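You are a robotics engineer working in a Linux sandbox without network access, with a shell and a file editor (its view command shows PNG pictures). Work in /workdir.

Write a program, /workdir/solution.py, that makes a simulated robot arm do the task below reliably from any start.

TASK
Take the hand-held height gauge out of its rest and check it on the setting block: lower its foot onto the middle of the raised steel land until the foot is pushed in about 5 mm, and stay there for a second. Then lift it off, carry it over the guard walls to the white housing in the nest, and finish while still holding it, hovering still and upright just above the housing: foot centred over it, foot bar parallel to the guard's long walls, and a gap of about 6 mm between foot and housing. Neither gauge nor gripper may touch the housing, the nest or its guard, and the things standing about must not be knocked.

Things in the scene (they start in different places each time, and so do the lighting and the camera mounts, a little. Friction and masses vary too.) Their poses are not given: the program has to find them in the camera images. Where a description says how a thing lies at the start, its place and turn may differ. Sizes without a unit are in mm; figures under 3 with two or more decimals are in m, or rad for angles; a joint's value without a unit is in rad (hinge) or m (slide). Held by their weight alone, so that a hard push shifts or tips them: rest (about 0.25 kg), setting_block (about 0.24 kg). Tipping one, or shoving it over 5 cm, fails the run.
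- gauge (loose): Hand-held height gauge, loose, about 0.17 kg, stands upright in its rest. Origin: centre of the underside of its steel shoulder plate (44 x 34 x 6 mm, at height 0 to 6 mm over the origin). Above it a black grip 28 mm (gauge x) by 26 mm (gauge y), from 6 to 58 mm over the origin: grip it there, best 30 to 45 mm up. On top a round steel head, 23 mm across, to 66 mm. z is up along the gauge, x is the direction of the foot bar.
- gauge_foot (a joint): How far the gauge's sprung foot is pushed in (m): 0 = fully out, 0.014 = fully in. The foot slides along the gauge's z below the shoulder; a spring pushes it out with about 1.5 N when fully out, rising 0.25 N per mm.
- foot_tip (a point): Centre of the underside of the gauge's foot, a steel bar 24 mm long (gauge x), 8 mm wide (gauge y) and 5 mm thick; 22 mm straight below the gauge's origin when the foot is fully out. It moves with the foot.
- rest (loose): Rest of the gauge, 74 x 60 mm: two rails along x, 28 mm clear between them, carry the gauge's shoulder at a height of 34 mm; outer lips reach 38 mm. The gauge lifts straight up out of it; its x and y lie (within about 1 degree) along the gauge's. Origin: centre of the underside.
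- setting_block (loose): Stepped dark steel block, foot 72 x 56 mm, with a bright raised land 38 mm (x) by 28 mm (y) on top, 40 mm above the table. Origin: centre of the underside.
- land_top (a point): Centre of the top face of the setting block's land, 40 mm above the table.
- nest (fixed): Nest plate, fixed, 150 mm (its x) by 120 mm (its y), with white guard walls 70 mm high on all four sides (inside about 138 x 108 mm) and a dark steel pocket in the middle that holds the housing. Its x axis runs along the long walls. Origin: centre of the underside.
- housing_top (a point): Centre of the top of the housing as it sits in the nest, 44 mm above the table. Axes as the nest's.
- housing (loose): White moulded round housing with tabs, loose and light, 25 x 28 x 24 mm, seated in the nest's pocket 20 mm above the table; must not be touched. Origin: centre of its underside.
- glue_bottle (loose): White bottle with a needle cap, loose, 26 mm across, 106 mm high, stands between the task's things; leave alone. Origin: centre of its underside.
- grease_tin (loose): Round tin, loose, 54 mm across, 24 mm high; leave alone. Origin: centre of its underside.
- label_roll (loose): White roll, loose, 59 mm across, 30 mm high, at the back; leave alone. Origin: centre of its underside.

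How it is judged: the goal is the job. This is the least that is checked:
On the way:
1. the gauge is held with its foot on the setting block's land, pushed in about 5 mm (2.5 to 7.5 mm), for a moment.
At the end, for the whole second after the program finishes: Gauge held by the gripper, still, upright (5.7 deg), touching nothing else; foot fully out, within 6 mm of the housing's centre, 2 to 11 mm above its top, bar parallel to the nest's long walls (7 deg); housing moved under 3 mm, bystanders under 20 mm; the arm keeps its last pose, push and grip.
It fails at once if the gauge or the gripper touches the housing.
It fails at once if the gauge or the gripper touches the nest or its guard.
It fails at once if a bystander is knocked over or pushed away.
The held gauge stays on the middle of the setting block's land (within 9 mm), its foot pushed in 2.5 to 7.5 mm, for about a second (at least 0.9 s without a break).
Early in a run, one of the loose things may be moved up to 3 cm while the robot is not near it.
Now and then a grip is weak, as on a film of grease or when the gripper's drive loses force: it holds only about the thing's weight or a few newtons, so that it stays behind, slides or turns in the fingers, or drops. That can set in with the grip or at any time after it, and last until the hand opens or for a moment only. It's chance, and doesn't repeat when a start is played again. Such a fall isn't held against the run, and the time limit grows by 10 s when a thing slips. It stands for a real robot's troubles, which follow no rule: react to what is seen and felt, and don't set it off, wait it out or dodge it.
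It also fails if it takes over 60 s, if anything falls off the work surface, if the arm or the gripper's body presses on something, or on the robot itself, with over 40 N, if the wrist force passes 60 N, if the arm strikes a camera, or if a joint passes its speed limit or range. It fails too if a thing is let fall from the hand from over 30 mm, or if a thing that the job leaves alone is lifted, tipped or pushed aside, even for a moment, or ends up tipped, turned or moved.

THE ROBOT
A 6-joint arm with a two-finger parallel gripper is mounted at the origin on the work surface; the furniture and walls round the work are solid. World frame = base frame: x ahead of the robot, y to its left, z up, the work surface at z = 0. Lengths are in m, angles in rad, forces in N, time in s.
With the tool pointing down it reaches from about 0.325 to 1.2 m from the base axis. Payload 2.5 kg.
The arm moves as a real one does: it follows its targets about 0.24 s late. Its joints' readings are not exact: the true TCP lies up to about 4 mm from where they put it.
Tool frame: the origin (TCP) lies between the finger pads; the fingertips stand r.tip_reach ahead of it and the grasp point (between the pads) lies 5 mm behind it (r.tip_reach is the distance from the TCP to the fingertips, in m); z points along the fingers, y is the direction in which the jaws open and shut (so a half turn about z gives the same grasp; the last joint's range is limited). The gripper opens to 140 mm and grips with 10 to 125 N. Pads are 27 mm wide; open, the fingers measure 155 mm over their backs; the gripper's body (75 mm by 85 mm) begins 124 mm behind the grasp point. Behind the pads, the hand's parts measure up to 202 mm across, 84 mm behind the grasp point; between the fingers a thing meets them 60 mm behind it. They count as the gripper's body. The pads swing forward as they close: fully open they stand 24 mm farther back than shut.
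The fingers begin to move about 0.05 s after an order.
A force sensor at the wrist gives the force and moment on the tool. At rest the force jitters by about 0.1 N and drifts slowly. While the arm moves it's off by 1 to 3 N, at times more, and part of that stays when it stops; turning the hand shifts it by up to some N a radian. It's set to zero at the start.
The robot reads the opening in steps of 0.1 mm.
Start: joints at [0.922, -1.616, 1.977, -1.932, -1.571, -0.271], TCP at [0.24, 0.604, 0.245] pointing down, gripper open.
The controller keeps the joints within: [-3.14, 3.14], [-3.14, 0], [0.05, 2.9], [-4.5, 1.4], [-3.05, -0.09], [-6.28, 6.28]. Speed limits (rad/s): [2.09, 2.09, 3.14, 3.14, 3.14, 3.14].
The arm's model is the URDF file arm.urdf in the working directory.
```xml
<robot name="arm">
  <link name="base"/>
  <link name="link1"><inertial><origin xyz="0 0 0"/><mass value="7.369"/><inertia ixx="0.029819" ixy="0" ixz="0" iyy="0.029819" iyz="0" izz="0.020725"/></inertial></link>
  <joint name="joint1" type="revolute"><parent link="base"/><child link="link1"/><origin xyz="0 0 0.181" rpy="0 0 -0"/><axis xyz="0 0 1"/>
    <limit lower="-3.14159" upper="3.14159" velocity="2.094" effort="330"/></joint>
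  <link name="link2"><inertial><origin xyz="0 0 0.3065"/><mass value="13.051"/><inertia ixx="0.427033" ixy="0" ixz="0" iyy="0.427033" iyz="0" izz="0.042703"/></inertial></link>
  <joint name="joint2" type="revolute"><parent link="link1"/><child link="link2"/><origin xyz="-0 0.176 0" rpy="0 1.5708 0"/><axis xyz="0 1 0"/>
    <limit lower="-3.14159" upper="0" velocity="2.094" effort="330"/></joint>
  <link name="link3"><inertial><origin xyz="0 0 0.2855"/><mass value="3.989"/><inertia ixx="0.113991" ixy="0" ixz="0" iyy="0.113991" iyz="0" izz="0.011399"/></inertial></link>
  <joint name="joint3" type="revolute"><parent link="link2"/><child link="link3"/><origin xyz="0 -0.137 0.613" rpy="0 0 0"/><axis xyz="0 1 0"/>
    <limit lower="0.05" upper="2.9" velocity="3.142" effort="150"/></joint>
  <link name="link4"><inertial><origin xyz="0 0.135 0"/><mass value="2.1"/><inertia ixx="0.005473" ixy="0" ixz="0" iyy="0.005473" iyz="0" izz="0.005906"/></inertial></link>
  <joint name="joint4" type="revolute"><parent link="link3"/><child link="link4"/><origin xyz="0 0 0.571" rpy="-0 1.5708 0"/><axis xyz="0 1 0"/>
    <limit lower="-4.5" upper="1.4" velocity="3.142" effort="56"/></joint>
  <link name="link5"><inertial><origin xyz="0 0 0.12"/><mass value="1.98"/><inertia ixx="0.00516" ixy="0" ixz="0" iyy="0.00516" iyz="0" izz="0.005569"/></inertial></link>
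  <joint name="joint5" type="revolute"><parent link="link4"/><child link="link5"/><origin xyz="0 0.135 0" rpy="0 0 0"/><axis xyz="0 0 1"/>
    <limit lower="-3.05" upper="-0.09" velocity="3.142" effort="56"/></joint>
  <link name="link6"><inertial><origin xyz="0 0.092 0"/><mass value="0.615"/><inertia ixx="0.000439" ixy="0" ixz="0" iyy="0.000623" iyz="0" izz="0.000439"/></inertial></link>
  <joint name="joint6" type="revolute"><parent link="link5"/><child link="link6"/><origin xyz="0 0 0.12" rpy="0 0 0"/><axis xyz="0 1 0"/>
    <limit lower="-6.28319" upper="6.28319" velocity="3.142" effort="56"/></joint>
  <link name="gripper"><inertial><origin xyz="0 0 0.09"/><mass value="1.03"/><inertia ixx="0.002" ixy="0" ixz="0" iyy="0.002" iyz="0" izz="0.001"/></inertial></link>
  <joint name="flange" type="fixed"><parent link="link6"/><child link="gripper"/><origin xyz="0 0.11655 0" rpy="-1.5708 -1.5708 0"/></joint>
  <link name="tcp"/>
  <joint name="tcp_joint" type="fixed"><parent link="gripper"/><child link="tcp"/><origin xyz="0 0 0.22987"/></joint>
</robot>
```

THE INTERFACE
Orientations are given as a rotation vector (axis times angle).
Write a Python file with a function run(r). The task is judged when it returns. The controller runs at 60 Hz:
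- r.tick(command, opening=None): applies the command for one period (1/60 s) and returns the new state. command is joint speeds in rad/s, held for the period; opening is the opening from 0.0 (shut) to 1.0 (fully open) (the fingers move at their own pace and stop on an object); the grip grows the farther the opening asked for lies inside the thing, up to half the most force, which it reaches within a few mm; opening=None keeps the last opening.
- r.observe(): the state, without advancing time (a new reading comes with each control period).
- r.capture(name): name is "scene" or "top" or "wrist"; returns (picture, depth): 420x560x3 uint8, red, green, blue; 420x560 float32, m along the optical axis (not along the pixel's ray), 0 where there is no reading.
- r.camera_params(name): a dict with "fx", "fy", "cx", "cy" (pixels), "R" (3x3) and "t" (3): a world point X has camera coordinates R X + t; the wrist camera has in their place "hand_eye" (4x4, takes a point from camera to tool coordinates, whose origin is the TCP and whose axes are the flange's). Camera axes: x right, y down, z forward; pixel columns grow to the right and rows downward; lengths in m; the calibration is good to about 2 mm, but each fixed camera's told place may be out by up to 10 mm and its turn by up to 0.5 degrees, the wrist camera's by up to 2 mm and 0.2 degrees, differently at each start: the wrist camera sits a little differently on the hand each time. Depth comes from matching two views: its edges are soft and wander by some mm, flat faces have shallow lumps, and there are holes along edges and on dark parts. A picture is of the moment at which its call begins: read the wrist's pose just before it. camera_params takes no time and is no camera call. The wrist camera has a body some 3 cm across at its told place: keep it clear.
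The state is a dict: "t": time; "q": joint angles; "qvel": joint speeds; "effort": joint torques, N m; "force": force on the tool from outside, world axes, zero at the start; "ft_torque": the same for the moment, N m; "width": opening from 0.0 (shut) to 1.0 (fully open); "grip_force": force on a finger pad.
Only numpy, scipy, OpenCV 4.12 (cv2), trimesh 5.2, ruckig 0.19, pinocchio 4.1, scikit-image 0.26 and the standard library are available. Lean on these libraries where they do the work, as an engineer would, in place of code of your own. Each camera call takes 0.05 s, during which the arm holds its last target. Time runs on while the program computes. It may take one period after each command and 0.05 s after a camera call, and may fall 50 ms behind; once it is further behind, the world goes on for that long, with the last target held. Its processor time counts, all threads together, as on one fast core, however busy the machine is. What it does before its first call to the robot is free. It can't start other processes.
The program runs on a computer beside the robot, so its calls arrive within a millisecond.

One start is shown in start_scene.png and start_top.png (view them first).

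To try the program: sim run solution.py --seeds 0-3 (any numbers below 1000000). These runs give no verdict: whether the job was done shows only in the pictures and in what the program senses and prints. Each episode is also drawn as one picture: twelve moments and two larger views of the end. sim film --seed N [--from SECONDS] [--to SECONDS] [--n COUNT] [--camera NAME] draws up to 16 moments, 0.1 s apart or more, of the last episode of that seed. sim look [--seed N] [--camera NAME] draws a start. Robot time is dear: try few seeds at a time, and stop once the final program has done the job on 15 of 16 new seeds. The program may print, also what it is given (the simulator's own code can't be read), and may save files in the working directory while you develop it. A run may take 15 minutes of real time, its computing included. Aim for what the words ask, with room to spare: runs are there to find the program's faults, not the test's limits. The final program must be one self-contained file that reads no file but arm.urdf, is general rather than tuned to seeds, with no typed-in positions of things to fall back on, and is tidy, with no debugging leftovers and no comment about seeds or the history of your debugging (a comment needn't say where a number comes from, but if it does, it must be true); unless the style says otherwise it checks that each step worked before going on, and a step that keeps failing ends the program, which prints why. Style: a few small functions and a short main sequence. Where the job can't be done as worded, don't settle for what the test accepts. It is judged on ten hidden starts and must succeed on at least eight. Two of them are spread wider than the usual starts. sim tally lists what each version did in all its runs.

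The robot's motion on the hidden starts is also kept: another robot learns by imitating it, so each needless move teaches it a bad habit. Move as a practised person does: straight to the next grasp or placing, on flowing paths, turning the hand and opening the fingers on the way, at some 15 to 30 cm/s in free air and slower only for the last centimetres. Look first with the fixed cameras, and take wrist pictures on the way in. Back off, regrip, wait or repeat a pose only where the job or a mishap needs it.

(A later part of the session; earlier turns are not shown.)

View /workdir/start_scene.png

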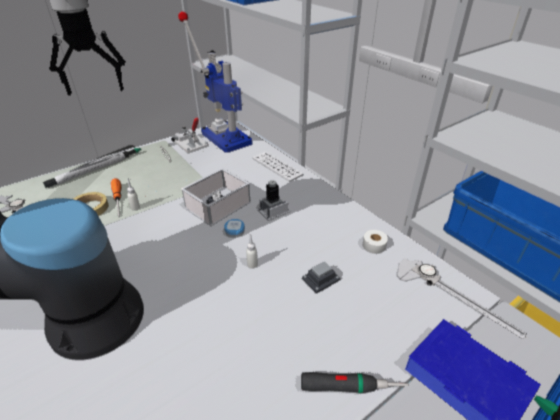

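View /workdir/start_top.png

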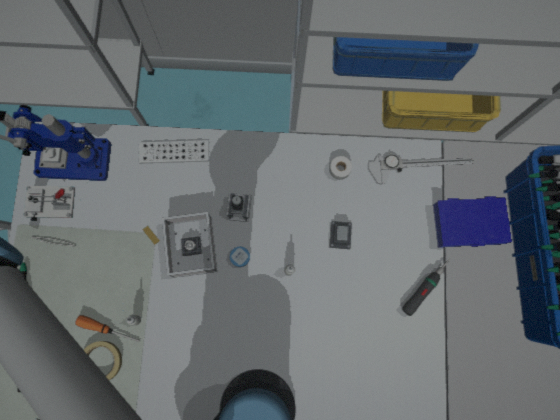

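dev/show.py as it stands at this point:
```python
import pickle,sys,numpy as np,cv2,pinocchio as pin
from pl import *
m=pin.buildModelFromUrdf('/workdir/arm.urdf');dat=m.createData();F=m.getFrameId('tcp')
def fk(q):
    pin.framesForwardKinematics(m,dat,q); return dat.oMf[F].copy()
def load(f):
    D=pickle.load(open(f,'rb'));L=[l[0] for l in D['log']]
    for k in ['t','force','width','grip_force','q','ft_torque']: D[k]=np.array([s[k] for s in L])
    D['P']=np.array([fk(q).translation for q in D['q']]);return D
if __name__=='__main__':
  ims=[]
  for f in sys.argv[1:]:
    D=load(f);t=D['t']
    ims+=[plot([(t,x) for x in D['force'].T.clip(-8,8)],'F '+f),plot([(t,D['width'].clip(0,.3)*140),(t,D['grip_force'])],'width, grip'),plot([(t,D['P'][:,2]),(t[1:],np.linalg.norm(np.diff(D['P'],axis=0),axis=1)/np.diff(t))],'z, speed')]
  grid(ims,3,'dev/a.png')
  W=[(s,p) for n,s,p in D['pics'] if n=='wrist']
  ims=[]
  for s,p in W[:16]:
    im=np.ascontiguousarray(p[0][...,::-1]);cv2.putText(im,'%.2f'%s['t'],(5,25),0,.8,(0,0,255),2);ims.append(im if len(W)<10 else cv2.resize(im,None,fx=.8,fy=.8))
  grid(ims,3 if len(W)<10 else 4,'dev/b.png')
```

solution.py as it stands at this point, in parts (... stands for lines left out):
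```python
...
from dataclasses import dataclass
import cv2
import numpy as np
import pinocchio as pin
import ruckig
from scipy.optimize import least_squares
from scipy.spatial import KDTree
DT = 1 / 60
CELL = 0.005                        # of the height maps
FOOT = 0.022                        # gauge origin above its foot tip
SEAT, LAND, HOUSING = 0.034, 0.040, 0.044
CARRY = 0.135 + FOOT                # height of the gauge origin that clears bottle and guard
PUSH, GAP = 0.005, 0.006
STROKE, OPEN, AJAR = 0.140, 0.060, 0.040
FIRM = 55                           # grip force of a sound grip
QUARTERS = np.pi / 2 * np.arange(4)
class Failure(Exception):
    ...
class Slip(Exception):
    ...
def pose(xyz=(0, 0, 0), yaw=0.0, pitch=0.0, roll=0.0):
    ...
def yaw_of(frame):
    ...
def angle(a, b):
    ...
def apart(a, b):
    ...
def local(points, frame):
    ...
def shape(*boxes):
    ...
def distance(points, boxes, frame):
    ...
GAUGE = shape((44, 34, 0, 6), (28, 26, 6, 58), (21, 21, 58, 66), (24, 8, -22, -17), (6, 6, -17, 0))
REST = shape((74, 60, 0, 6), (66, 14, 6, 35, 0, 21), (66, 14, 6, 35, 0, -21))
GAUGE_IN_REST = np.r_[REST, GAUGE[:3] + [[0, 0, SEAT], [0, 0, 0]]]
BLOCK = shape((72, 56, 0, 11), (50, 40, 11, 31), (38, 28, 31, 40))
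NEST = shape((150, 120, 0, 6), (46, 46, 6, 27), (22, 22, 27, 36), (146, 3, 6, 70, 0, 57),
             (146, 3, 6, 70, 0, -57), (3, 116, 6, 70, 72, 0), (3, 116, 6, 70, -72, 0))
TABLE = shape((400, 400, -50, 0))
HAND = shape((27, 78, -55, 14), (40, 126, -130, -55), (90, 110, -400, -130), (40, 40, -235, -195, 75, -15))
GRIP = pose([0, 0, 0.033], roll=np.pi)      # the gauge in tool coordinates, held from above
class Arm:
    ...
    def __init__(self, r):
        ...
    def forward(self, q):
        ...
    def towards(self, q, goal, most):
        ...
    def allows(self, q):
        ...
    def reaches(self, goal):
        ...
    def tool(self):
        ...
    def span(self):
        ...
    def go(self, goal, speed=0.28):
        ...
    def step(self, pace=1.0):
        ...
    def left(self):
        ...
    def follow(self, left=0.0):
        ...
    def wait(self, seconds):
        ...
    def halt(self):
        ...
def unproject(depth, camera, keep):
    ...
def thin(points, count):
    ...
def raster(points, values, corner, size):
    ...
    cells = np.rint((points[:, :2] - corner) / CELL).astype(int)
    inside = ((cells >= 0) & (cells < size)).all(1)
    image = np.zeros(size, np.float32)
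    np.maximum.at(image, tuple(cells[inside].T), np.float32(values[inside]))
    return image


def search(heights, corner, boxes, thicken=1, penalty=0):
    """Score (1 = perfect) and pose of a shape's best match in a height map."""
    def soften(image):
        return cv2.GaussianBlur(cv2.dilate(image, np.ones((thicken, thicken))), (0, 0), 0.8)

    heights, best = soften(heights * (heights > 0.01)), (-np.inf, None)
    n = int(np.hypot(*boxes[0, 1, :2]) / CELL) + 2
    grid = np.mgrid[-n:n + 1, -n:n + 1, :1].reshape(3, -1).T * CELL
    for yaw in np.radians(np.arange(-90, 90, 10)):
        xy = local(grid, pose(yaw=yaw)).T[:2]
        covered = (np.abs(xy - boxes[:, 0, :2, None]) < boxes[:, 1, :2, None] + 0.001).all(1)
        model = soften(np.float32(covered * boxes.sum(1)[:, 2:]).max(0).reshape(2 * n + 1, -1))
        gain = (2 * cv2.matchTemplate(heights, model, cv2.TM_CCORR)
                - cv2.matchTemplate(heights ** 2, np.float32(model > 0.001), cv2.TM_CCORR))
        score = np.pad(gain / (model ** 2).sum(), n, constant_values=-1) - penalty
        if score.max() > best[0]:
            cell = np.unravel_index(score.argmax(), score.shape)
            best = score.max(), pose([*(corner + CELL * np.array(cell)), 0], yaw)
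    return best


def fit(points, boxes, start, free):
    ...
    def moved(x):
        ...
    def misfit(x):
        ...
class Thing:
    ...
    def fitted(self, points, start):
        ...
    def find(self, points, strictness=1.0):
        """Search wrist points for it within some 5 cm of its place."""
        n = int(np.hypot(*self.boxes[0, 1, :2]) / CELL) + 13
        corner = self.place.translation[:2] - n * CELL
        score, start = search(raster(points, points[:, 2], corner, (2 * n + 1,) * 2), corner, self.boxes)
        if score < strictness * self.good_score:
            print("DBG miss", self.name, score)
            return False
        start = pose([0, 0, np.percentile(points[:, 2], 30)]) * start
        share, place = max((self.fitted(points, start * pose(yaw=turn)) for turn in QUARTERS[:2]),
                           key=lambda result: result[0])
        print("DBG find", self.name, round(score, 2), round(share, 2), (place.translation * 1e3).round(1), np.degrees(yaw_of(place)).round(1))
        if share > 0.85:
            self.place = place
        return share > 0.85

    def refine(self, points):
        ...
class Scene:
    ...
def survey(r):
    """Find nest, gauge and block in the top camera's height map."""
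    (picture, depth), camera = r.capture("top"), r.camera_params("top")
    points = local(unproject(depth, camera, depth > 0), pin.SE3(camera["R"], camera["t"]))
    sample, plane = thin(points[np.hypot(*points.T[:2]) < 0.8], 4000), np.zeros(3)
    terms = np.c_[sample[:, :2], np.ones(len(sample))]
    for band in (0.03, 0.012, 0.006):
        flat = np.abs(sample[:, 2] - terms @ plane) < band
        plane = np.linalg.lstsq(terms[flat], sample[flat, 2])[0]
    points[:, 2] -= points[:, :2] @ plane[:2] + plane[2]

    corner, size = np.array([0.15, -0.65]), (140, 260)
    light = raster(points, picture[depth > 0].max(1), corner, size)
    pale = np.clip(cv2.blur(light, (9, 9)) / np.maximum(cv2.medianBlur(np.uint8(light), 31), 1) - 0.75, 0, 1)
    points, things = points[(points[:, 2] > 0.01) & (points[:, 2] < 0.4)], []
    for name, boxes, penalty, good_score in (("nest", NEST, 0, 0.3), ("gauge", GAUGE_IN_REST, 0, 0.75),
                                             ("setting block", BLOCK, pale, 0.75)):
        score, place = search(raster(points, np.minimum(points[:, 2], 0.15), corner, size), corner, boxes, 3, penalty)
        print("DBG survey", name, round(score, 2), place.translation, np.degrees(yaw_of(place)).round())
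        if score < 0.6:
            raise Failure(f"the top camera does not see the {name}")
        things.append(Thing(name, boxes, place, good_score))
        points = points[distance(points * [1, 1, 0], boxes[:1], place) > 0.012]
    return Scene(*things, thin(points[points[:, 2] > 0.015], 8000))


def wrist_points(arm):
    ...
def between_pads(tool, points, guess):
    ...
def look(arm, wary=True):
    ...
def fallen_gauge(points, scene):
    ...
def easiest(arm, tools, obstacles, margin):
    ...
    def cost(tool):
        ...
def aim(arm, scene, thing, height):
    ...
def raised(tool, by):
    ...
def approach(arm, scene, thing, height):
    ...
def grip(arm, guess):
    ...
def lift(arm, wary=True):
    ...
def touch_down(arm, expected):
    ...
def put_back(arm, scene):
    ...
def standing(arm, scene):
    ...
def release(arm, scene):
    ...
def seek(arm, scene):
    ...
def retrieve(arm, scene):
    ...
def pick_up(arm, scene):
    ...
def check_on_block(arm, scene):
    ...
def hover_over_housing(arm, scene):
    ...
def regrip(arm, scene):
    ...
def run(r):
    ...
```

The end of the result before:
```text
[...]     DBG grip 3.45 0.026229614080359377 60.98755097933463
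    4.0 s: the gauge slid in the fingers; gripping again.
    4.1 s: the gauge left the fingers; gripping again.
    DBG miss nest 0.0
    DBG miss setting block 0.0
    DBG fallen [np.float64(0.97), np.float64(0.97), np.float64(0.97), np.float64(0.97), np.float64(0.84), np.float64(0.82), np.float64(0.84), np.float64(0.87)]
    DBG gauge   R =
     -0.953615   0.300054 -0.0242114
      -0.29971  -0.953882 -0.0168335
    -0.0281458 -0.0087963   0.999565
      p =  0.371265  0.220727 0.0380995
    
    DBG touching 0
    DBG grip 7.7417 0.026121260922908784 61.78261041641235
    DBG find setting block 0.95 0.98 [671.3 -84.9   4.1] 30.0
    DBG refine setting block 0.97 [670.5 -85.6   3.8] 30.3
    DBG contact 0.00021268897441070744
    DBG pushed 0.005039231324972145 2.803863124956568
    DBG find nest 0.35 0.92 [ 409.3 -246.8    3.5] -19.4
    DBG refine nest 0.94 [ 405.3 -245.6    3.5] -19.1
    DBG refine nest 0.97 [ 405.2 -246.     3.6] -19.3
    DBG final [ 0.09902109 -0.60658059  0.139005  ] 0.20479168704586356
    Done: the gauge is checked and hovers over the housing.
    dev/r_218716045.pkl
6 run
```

```bash
cd /workdir; python3 dev/show.py dev/r_218716045.pkl dev/r_218662071.pkl dev/r_218667299.pkl; python3 - <<'E'
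import sys;sys.path.insert(0,'dev')
from show import *
import glob
for f in sorted(glob.glob('dev/r_*.pkl')):
    D=load(f);g=D['grip_force'];k=np.argmax(g>3)+8;print(f,g[k:].min().round(),g[k:].max().round())
E
```

View /workdir/dev/a.png

View /workdir/dev/b.png

```text
dev/r_217825939.pkl 49.0 63.0
dev/r_217843724.pkl 0.0 63.0
dev/r_218489253.pkl 61.0 63.0
dev/r_218489591.pkl 61.0 62.0
dev/r_218493329.pkl 21.0 68.0
dev/r_218495589.pkl 61.0 62.0
dev/r_218660908.pkl 61.0 62.0
dev/r_218662071.pkl 61.0 62.0
dev/r_218662073.pkl 61.0 62.0
dev/r_218667299.pkl 61.0 62.0
dev/r_218695290.pkl 61.0 62.0
dev/r_218716045.pkl 0.0 64.0
```

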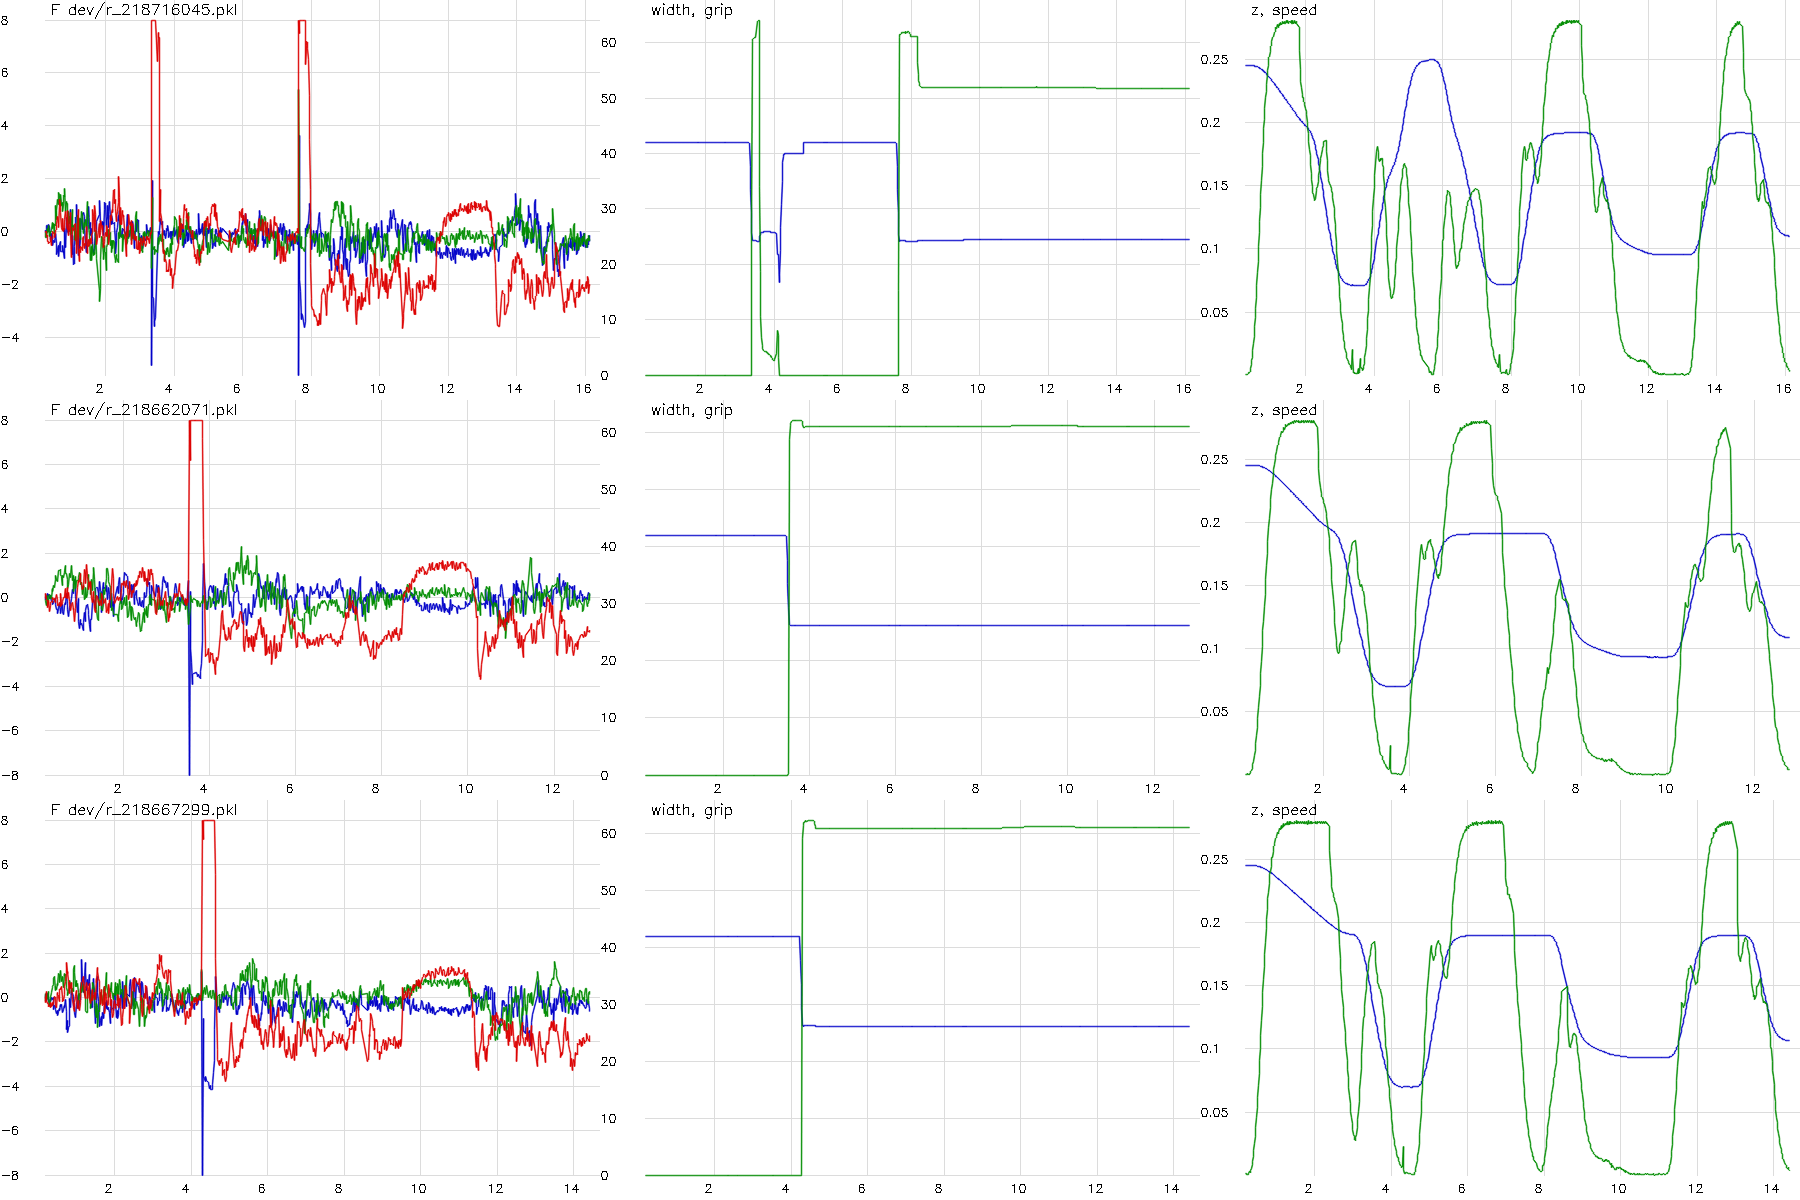

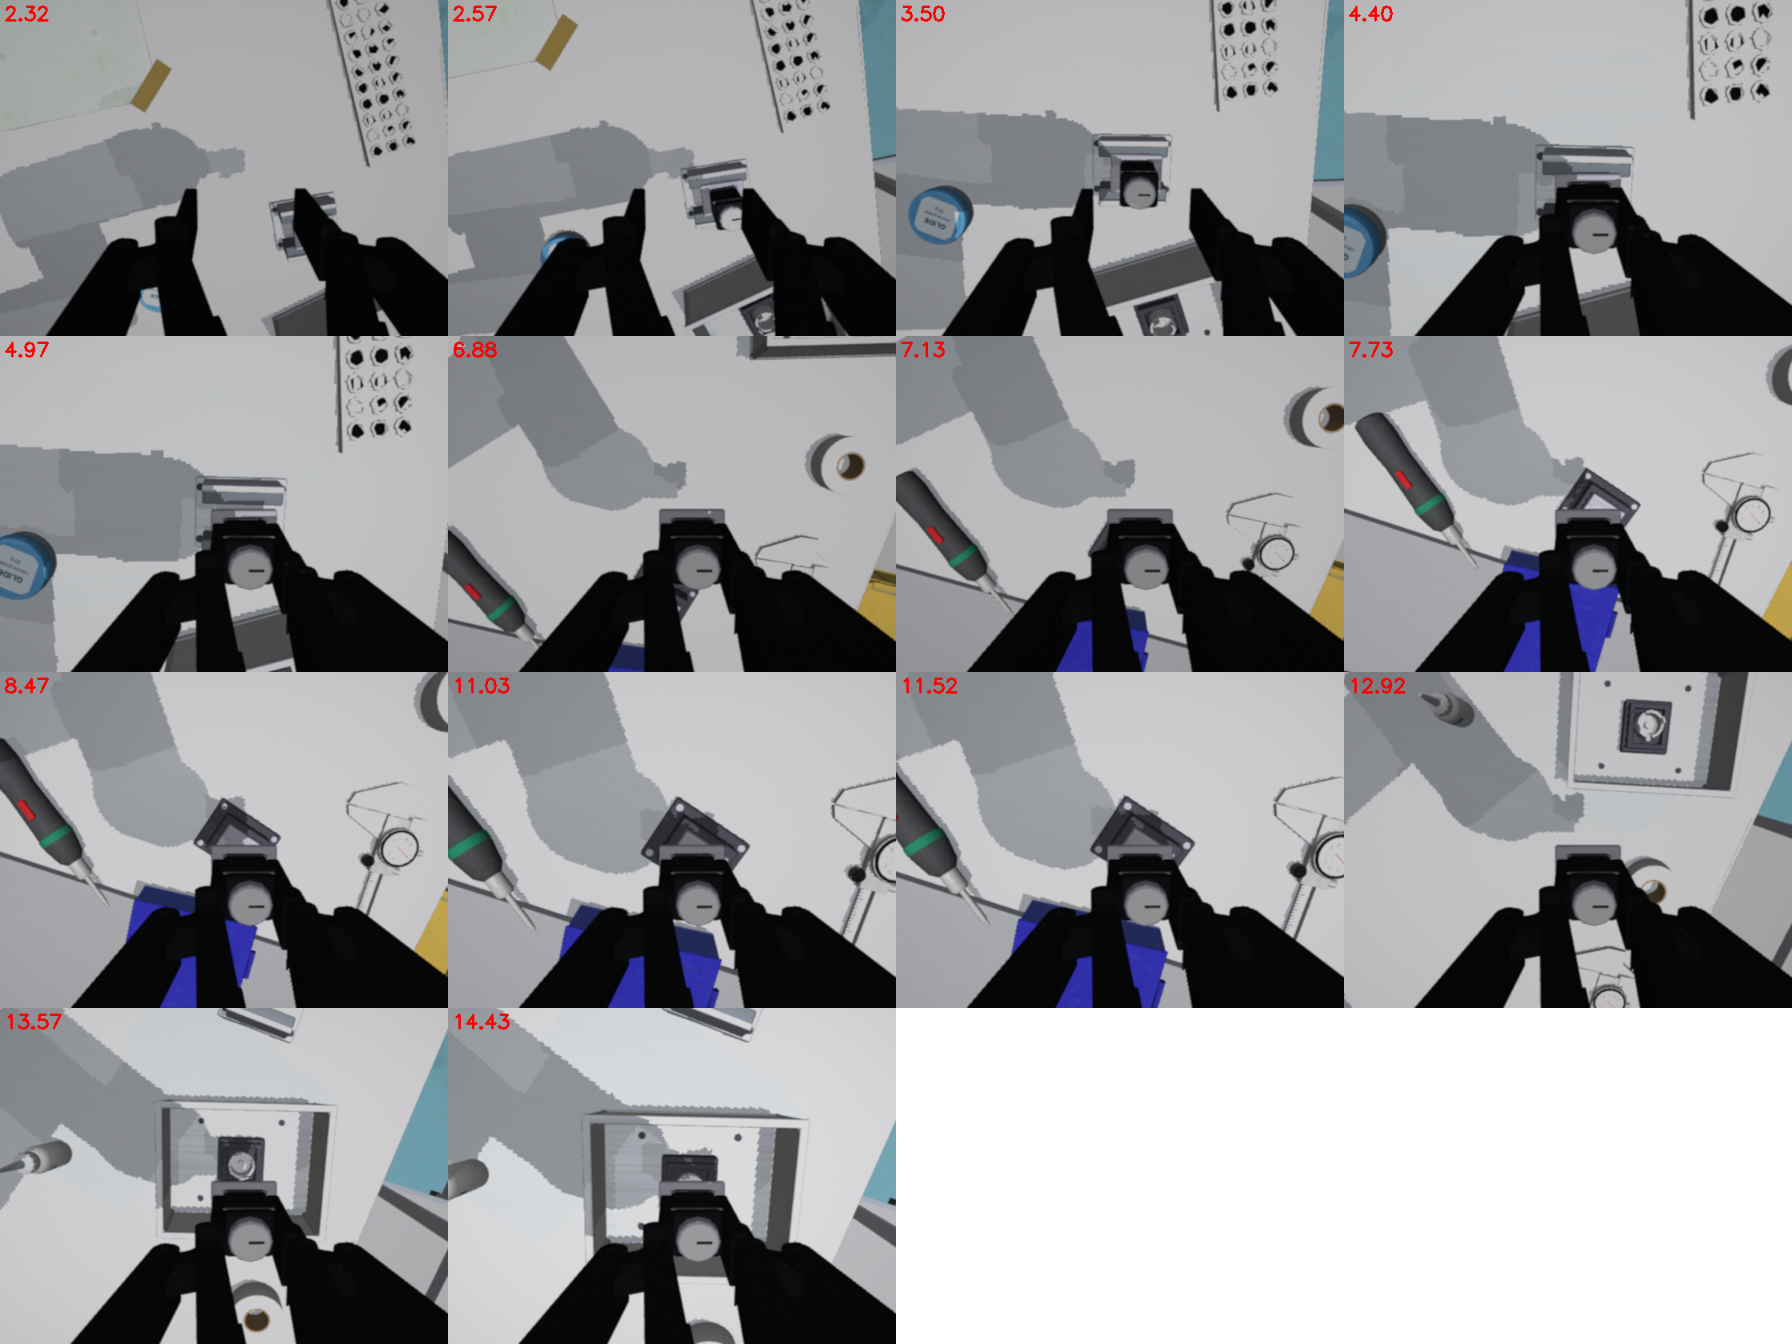

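```bash
cd /workdir; python3 - <<'E'
s=open('solution.py').read()
def rep(a,b):
    global s
    assert s.count(a)==1,(s.count(a),a)
    s=s.replace(a,b)
a=s.index("def search(");b=s.index("def fit(")
s=s[:a]+'''def search(heights, seen, corner, boxes, thicken=1, penalty=0):
    """Score and pose of a shape's best match in a height map: 1 is a perfect match in full view."""
    def soften(image):
        return cv2.GaussianBlur(cv2.dilate(image, np.ones((thicken, thicken))), (0, 0), 0.8)

    def overlap(image, kernel):
        return cv2.matchTemplate(image, np.float32(kernel), cv2.TM_CCORR)

    seen, best = soften(seen), (-np.inf, None)
    heights = soften(heights * (heights > 0.01)) / np.maximum(seen, 0.01)
    n = int(np.hypot(*boxes[0, 1, :2]) / CELL) + 2
    grid = np.mgrid[-n:n + 1, -n:n + 1, :1].reshape(3, -1).T * CELL
    for yaw in np.radians(np.arange(-90, 90, 10)):
        xy = local(grid, pose(yaw=yaw)).T[:2]
        covered = (np.abs(xy - boxes[:, 0, :2, None]) < boxes[:, 1, :2, None] + 0.001).all(1)
        model = soften(np.float32(covered * boxes.sum(1)[:, 2:]).max(0).reshape(2 * n + 1, -1))
        # heights * model - (heights - model) ** 2, summed over the seen cells
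        gain = (overlap(seen * heights, 3 * model) - overlap(seen * heights ** 2, model > 0.001)
                - overlap(seen, model ** 2))
        score = np.pad(gain / (model ** 2).sum(), n, constant_values=-1) - penalty
        if score.max() > best[0]:
            cell = np.unravel_index(score.argmax(), score.shape)
            best = score.max(), pose([*(corner + CELL * np.array(cell)), 0], yaw)
    return best


'''+s[b:]
rep('''        score, start = search(raster(points, points[:, 2], corner, (2 * n + 1,) * 2), corner, self.boxes)
''','''        heights = raster(points, np.maximum(points[:, 2], 0.001), corner, (2 * n + 1,) * 2)
        score, start = search(heights, np.sign(heights), corner, self.boxes)
''')
rep('''        score, place = search(raster(points, np.minimum(points[:, 2], 0.15), corner, size), corner, boxes, 3, penalty)
''','''        heights = raster(points, np.minimum(points[:, 2], 0.15), corner, size)
        score, place = search(heights, np.ones_like(heights), corner, boxes, 3, penalty)
''')
open('solution.py','w').write(s)
E
cat > dev/t6.py <<'E'
import sys,time,glob,io,contextlib,re;sys.path.insert(0,'/workdir')
from show import *
import solution as S
from solution import *
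cv2.setNumThreads(1)
class R:
    def __init__(s,D): s.D=D;s.k=0
    def observe(s): return s.D['pics'][s.k][1]
    def capture(s,n): return s.D['pics'][s.k][2]
    def camera_params(s,n): return s.D['p'][n]
os_=S.search;last=[0]
def spy(*a):
    r=os_(*a);last[0]=r[0];return r
S.search=spy
for f in sys.argv[1:]:
    D=load(f);r=R(D);arm=Arm(r);o=io.StringIO()
    with contextlib.redirect_stdout(o): sc=survey(r)
    print(f,re.findall(r' (\d\.\d+) \[',o.getvalue()))
    tg=D['t'][np.argmax(D['grip_force']>3)];C={}
    for k in range(1,len(D['pics'])):
        r.k=k;st=r.observe();tool,P=wrist_points(arm);keep=P[:,2]>.02
        if st['t']>tg: keep&=np.linalg.norm(P-GRIP.translation,axis=1)>.035
        C[k]=(st['t'],tool,local(P[keep],tool.inverse()))
    for th in (sc.rest,sc.block,sc.nest):
        c=th.place;res=[]
        for k,(t,tool,P) in C.items():
            if (th is sc.rest)!=(t<tg) or np.hypot(*(tool.translation-c.translation)[:2])>.2: continue
            th.place=c;o=io.StringIO()
            with contextlib.redirect_stdout(o): ok=th.find(P,.2)
            if ok: res.append((last[0],float(o.getvalue().split('[')[0].split()[-1]),th.place,t))
        if not res: print('  none',th.name);continue
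        ref=max(res,key=lambda x:x[0]*x[1]**3)[2];dy=lambda p:(np.degrees(yaw_of(p)-yaw_of(ref))+45)%90-45
        print('  %-6s coarse %2.0fmm %3.0f|'%(th.name[:6],apart(c,ref)*1e3,dy(c)),' '.join('(%.2f %.2f %.1fmm %.0f)%s'%(s,q,apart(p,ref)*1e3,dy(p),'!!' if apart(p,ref)>.004 else '') for s,q,p,t in res))
E
OMP_NUM_THREADS=1 OPENBLAS_NUM_THREADS=1 python3 dev/t6.py dev/r_*.pkl
```

```text
dev/r_217825939.pkl ['0.62', '0.98', '0.98']
  gauge  coarse 12mm   9| (0.89 0.98 2.3mm -1) (0.93 0.98 0.0mm 0)
  settin coarse 12mm -23| (0.97 1.00 0.0mm 0) (0.99 0.99 0.4mm 2) (0.30 0.98 1.0mm -1)
  nest   coarse 18mm  -0| (0.61 0.94 0.0mm 0) (0.65 0.92 0.6mm -0) (0.34 0.97 1.1mm -0)
dev/r_217843724.pkl ['0.61', '0.89', '1.0']
  gauge  coarse  7mm -15| (0.81 0.97 0.0mm 0) (0.75 0.96 1.7mm -1)
  settin coarse 32mm   2| (1.07 1.00 0.3mm 2) (1.13 0.99 0.0mm 0) (0.42 0.99 1.8mm 0) (1.09 0.99 0.9mm 0)
  nest   coarse 10mm   2| (0.60 0.93 0.0mm 0) (0.40 0.95 2.8mm 1) (0.59 0.93 0.9mm 0) (0.48 0.95 1.6mm 1)
dev/r_218489253.pkl ['0.76', '0.95', '0.95']
  gauge  coarse  8mm  24| (0.81 0.98 1.9mm 0) (0.86 0.97 0.0mm 0)
  settin coarse 19mm  -2| (0.68 0.97 0.0mm 0) (0.52 1.00 0.5mm 3) (0.30 0.98 0.8mm 3) (0.41 0.99 0.6mm 3)
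  nest   coarse  6mm   2| (0.20 0.95 1.5mm 0) (0.23 0.98 0.9mm 1) (0.59 0.94 0.0mm 0) (0.55 0.94 0.7mm 0) (0.34 0.96 0.6mm 0)
dev/r_218489591.pkl ['0.72', '0.99', '0.94']
  gauge  coarse 13mm -14| (0.86 0.98 0.0mm 0) (0.89 0.96 0.4mm -2)
  settin coarse 22mm  -3| (1.00 1.00 0.0mm 0) (0.66 0.98 1.3mm -2) (0.29 0.94 7.5mm -3)!! (0.35 0.99 1.4mm -2)
  nest   coarse 10mm   0| (0.34 0.95 2.1mm 1) (0.45 0.94 0.0mm 0) (0.45 0.93 0.7mm 1) (0.29 0.97 1.8mm 1)
dev/r_218493329.pkl ['0.71', '0.99', '1.05']
  gauge  coarse  5mm -16| (0.79 0.98 1.4mm 0) (0.92 0.95 0.0mm 0)
  settin coarse 35mm   6| (1.09 0.99 0.0mm 0) (0.76 0.97 1.1mm 0) (0.31 0.99 1.3mm -3) (0.40 0.99 1.2mm -1)
  nest   coarse  7mm  -2| (0.52 0.96 0.0mm 0) (0.54 0.93 1.0mm 1) (0.44 0.93 2.2mm 1) (0.31 0.98 1.3mm 0)
dev/r_218495589.pkl ['0.69', '0.96', '0.96']
  gauge  coarse  7mm  11| (0.89 0.96 1.1mm -1) (0.93 0.96 0.0mm 0)
  settin coarse 14mm   3| (1.04 1.00 0.0mm 0)
  nest   coarse 12mm   7| (0.17 0.98 2.4mm -0) (0.25 0.94 1.8mm 1) (0.31 0.93 0.8mm 1) (0.47 0.92 0.0mm 0) (0.32 0.98 1.5mm 2)
dev/r_218660908.pkl ['0.68', '1.05', '0.99']
  gauge  coarse  3mm  -3| (0.90 0.98 0.0mm 0) (0.89 0.97 0.6mm 0)
  settin coarse 20mm -21| (1.07 0.99 0.0mm 0) (0.62 0.99 0.9mm 0) (0.31 0.98 0.7mm -1) (0.39 0.97 1.2mm -2) (0.99 1.00 1.8mm 0)
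  nest   coarse  8mm  -0| (0.50 0.94 0.0mm 0) (0.46 0.95 2.2mm -0) (0.29 0.98 1.1mm 0)
Traceback (most recent call last):
  File "/workdir/dev/t6.py", line 17, in <module>
    with contextlib.redirect_stdout(o): sc=survey(r)
                                           ~~~~~~^^^
  File "/workdir/solution.py", line 303, in survey
    raise Failure(f"the top camera does not see the {name}")
solution.Failure: the top camera does not see the nest
```

```bash
cd /workdir; sed -i 's/if score < 0.6:/if score < 0.35:/' solution.py; cat > dev/t7.py <<'E'
import sys,glob,io,contextlib;sys.path.insert(0,'/workdir')
from show import *
import solution as S
from solution import *
cv2.setNumThreads(1)
class R:
    def __init__(s,pic,p): s.pic,s.p=pic,p
    def capture(s,n): return s.pic
    def camera_params(s,n): return s.p
os_=S.search;out=[]
def spy(h,seen,corner,boxes,t,pen):
    r=os_(h,seen,corner,boxes,t,pen);c=np.rint((r[1].translation[:2]-corner)/CELL).astype(int)
    p=np.zeros_like(h)+pen;p[max(c[0]-8,0):c[0]+8,max(c[1]-8,0):c[1]+8]=9
    r2=os_(h,seen,corner,boxes,t,p);out.append('%.2f (%.2f,%.2f) vs %.2f (%.2f,%.2f)'%(r[0],*r[1].translation[:2],r2[0],*r2[1].translation[:2]));return r
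S.search=spy
for f in sys.argv[1:]:
    D=pickle.load(open(f,'rb'));r=R(D['top'],D['top_p']) if 'top' in D else R(D['pics'][0][2],D['p']['top']);out.clear()
    with contextlib.redirect_stdout(io.StringIO()): survey(r)
    print(' | '.join(out))
E
export OMP_NUM_THREADS=1 OPENBLAS_NUM_THREADS=1; python3 dev/t7.py dev/[glr]_*.pkl;  python3 dev/t6.py $(ls dev/r_*.pkl | tail -5)
```

```text
0.76 (0.44,-0.35) vs 0.37 (0.51,-0.54) | 0.97 (0.56,0.38) vs 0.44 (0.53,-0.48) | 0.97 (0.53,0.04) vs 0.82 (0.53,0.55)
0.73 (0.45,-0.32) vs 0.38 (0.49,-0.52) | 0.98 (0.55,-0.11) vs 0.72 (0.51,0.56) | 1.03 (0.54,0.26) vs 0.75 (0.51,0.56)
0.71 (0.42,-0.27) vs 0.36 (0.50,-0.54) | 0.96 (0.60,-0.10) vs 0.75 (0.51,0.54) | 0.89 (0.51,0.27) vs 0.83 (0.51,0.54)
0.68 (0.45,0.31) vs 0.38 (0.51,-0.53) | 1.01 (0.48,-0.22) vs 0.72 (0.53,0.55) | 1.00 (0.68,0.03) vs 0.86 (0.33,-0.43)
0.66 (0.57,-0.12) vs 0.42 (0.50,-0.54) | 0.95 (0.36,-0.25) vs 0.73 (0.51,0.53) | 0.98 (0.38,0.22) vs 0.78 (0.50,0.54)
0.61 (0.60,-0.01) vs 0.38 (0.51,-0.52) | 0.94 (0.53,0.22) vs 0.73 (0.52,0.55) | 0.96 (0.42,-0.18) vs 0.82 (0.52,0.56)
0.61 (0.60,-0.03) vs 0.42 (0.51,-0.52) | 0.88 (0.56,0.26) vs 0.59 (0.52,0.55) | 1.06 (0.45,-0.37) vs 0.62 (0.29,-0.38)
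0.62 (0.57,-0.12) vs 0.42 (0.50,-0.54) | 0.98 (0.36,-0.25) vs 0.72 (0.51,0.53) | 0.98 (0.37,0.22) vs 0.70 (0.51,0.53)
0.61 (0.60,-0.01) vs 0.38 (0.51,-0.52) | 0.89 (0.53,0.21) vs 0.59 (0.52,0.55) | 1.00 (0.42,-0.18) vs 0.77 (0.52,0.56)
0.76 (0.44,-0.35) vs 0.37 (0.51,-0.53) | 0.95 (0.56,0.38) vs 0.49 (0.52,0.54) | 0.95 (0.53,0.04) vs 0.82 (0.52,0.55)
0.72 (0.42,-0.26) vs 0.37 (0.51,-0.54) | 0.99 (0.60,-0.10) vs 0.59 (0.51,0.54) | 0.94 (0.51,0.27) vs 0.77 (0.51,0.54)
0.71 (0.45,-0.32) vs 0.37 (0.49,-0.52) | 0.99 (0.55,-0.12) vs 0.60 (0.50,0.55) | 1.05 (0.54,0.26) vs 0.72 (0.51,0.56)
0.69 (0.45,0.31) vs 0.40 (0.51,-0.53) | 0.96 (0.47,-0.22) vs 0.82 (0.53,0.55) | 0.96 (0.68,0.03) vs 0.78 (0.53,0.55)
0.68 (0.47,-0.19) vs 0.41 (0.51,-0.53) | 1.05 (0.40,0.19) vs 0.64 (0.51,0.55) | 0.99 (0.57,0.09) vs 0.80 (0.29,-0.39)
0.59 (0.51,0.05) vs 0.36 (0.49,-0.53) | 0.97 (0.40,0.20) vs 0.70 (0.52,0.54) | 0.98 (0.46,-0.22) vs 0.80 (0.52,0.55)
0.71 (0.44,0.18) vs 0.32 (0.49,-0.53) | 1.01 (0.47,-0.36) vs 0.58 (0.51,0.54) | 0.90 (0.68,0.06) vs 0.79 (0.51,0.55)
0.65 (0.59,-0.04) vs 0.36 (0.51,-0.54) | 1.01 (0.57,0.12) vs 0.71 (0.51,0.54) | 0.90 (0.48,-0.38) vs 0.69 (0.51,0.54)
0.65 (0.54,-0.05) vs 0.36 (0.50,-0.54) | 0.95 (0.50,-0.19) vs 0.73 (0.52,0.54) | 1.05 (0.55,0.30) vs 0.71 (0.52,0.55)
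0.68 (0.42,-0.25) vs 0.38 (0.51,-0.53) | 1.01 (0.38,0.22) vs 0.68 (0.53,0.55) | 1.01 (0.67,-0.09) vs 0.71 (0.30,-0.40)
dev/r_218662071.pkl ['0.59', '0.97', '0.98']
  gauge  coarse  5mm   5| (0.78 0.97 1.5mm 2) (0.88 0.95 0.0mm 0)
  settin coarse 30mm  17| (0.42 0.90 5.0mm -6)!! (1.08 0.98 0.0mm 0) (0.89 0.98 1.0mm 3) (0.27 0.99 1.2mm 0) (0.41 0.99 1.5mm 1) (0.40 0.96 7.8mm -3)!!
  nest   coarse  6mm   2| (0.43 0.91 1.5mm -0) (0.58 0.90 1.5mm 0) (0.58 0.92 0.0mm 0) (0.34 0.96 0.3mm 1)
dev/r_218662073.pkl ['0.71', '1.01', '0.9']
  gauge  coarse 15mm  -6| (0.87 0.97 0.0mm 0) (0.86 0.96 0.5mm 4)
  settin coarse 26mm   3| (1.03 0.99 0.0mm 0) (0.49 0.96 6.4mm 0)!!
  nest   coarse  3mm   0| (0.19 0.97 2.7mm -1) (0.30 0.92 0.0mm 0) (0.25 0.97 1.1mm 0)
dev/r_218667299.pkl ['0.65', '1.01', '0.9']
  gauge  coarse  2mm  -0| (0.84 0.99 0.6mm -2) (0.91 0.97 0.0mm 0)
  settin coarse 27mm  14| (0.44 0.99 0.2mm -1) (0.52 0.98 0.0mm 0) (0.29 0.99 0.2mm 1) (0.42 0.98 0.4mm -0)
  nest   coarse  5mm   2| (0.39 0.93 0.7mm -0) (0.49 0.93 0.0mm 0) (0.23 0.96 1.3mm -2)
dev/r_218695290.pkl ['0.65', '0.95', '1.05']
  gauge  coarse 11mm  -3| (0.86 0.98 0.9mm -1) (0.95 0.98 0.0mm 0)
  settin coarse 14mm  -6| (1.00 1.00 0.0mm 0) (0.72 0.98 0.8mm 1) (0.31 0.99 0.6mm 2) (0.42 0.98 0.6mm 1)
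  nest   coarse 11mm   1| (0.42 0.88 2.0mm -0) (0.39 0.91 1.7mm -0) (0.57 0.94 0.0mm 0) (0.52 0.94 1.8mm -0) (0.34 0.98 0.4mm -0)
dev/r_218716045.pkl ['0.68', '1.01', '1.01']
  gauge  coarse 12mm -17| (0.80 0.97 0.5mm 1) (0.90 0.96 0.0mm 0)
  settin coarse 13mm -20| (1.14 0.98 0.0mm 0) (1.10 0.98 0.9mm 2)
  nest   coarse 11mm  -1| (0.20 0.94 2.8mm -0) (0.31 0.93 2.5mm -0) (0.33 0.98 0.0mm 0)
```

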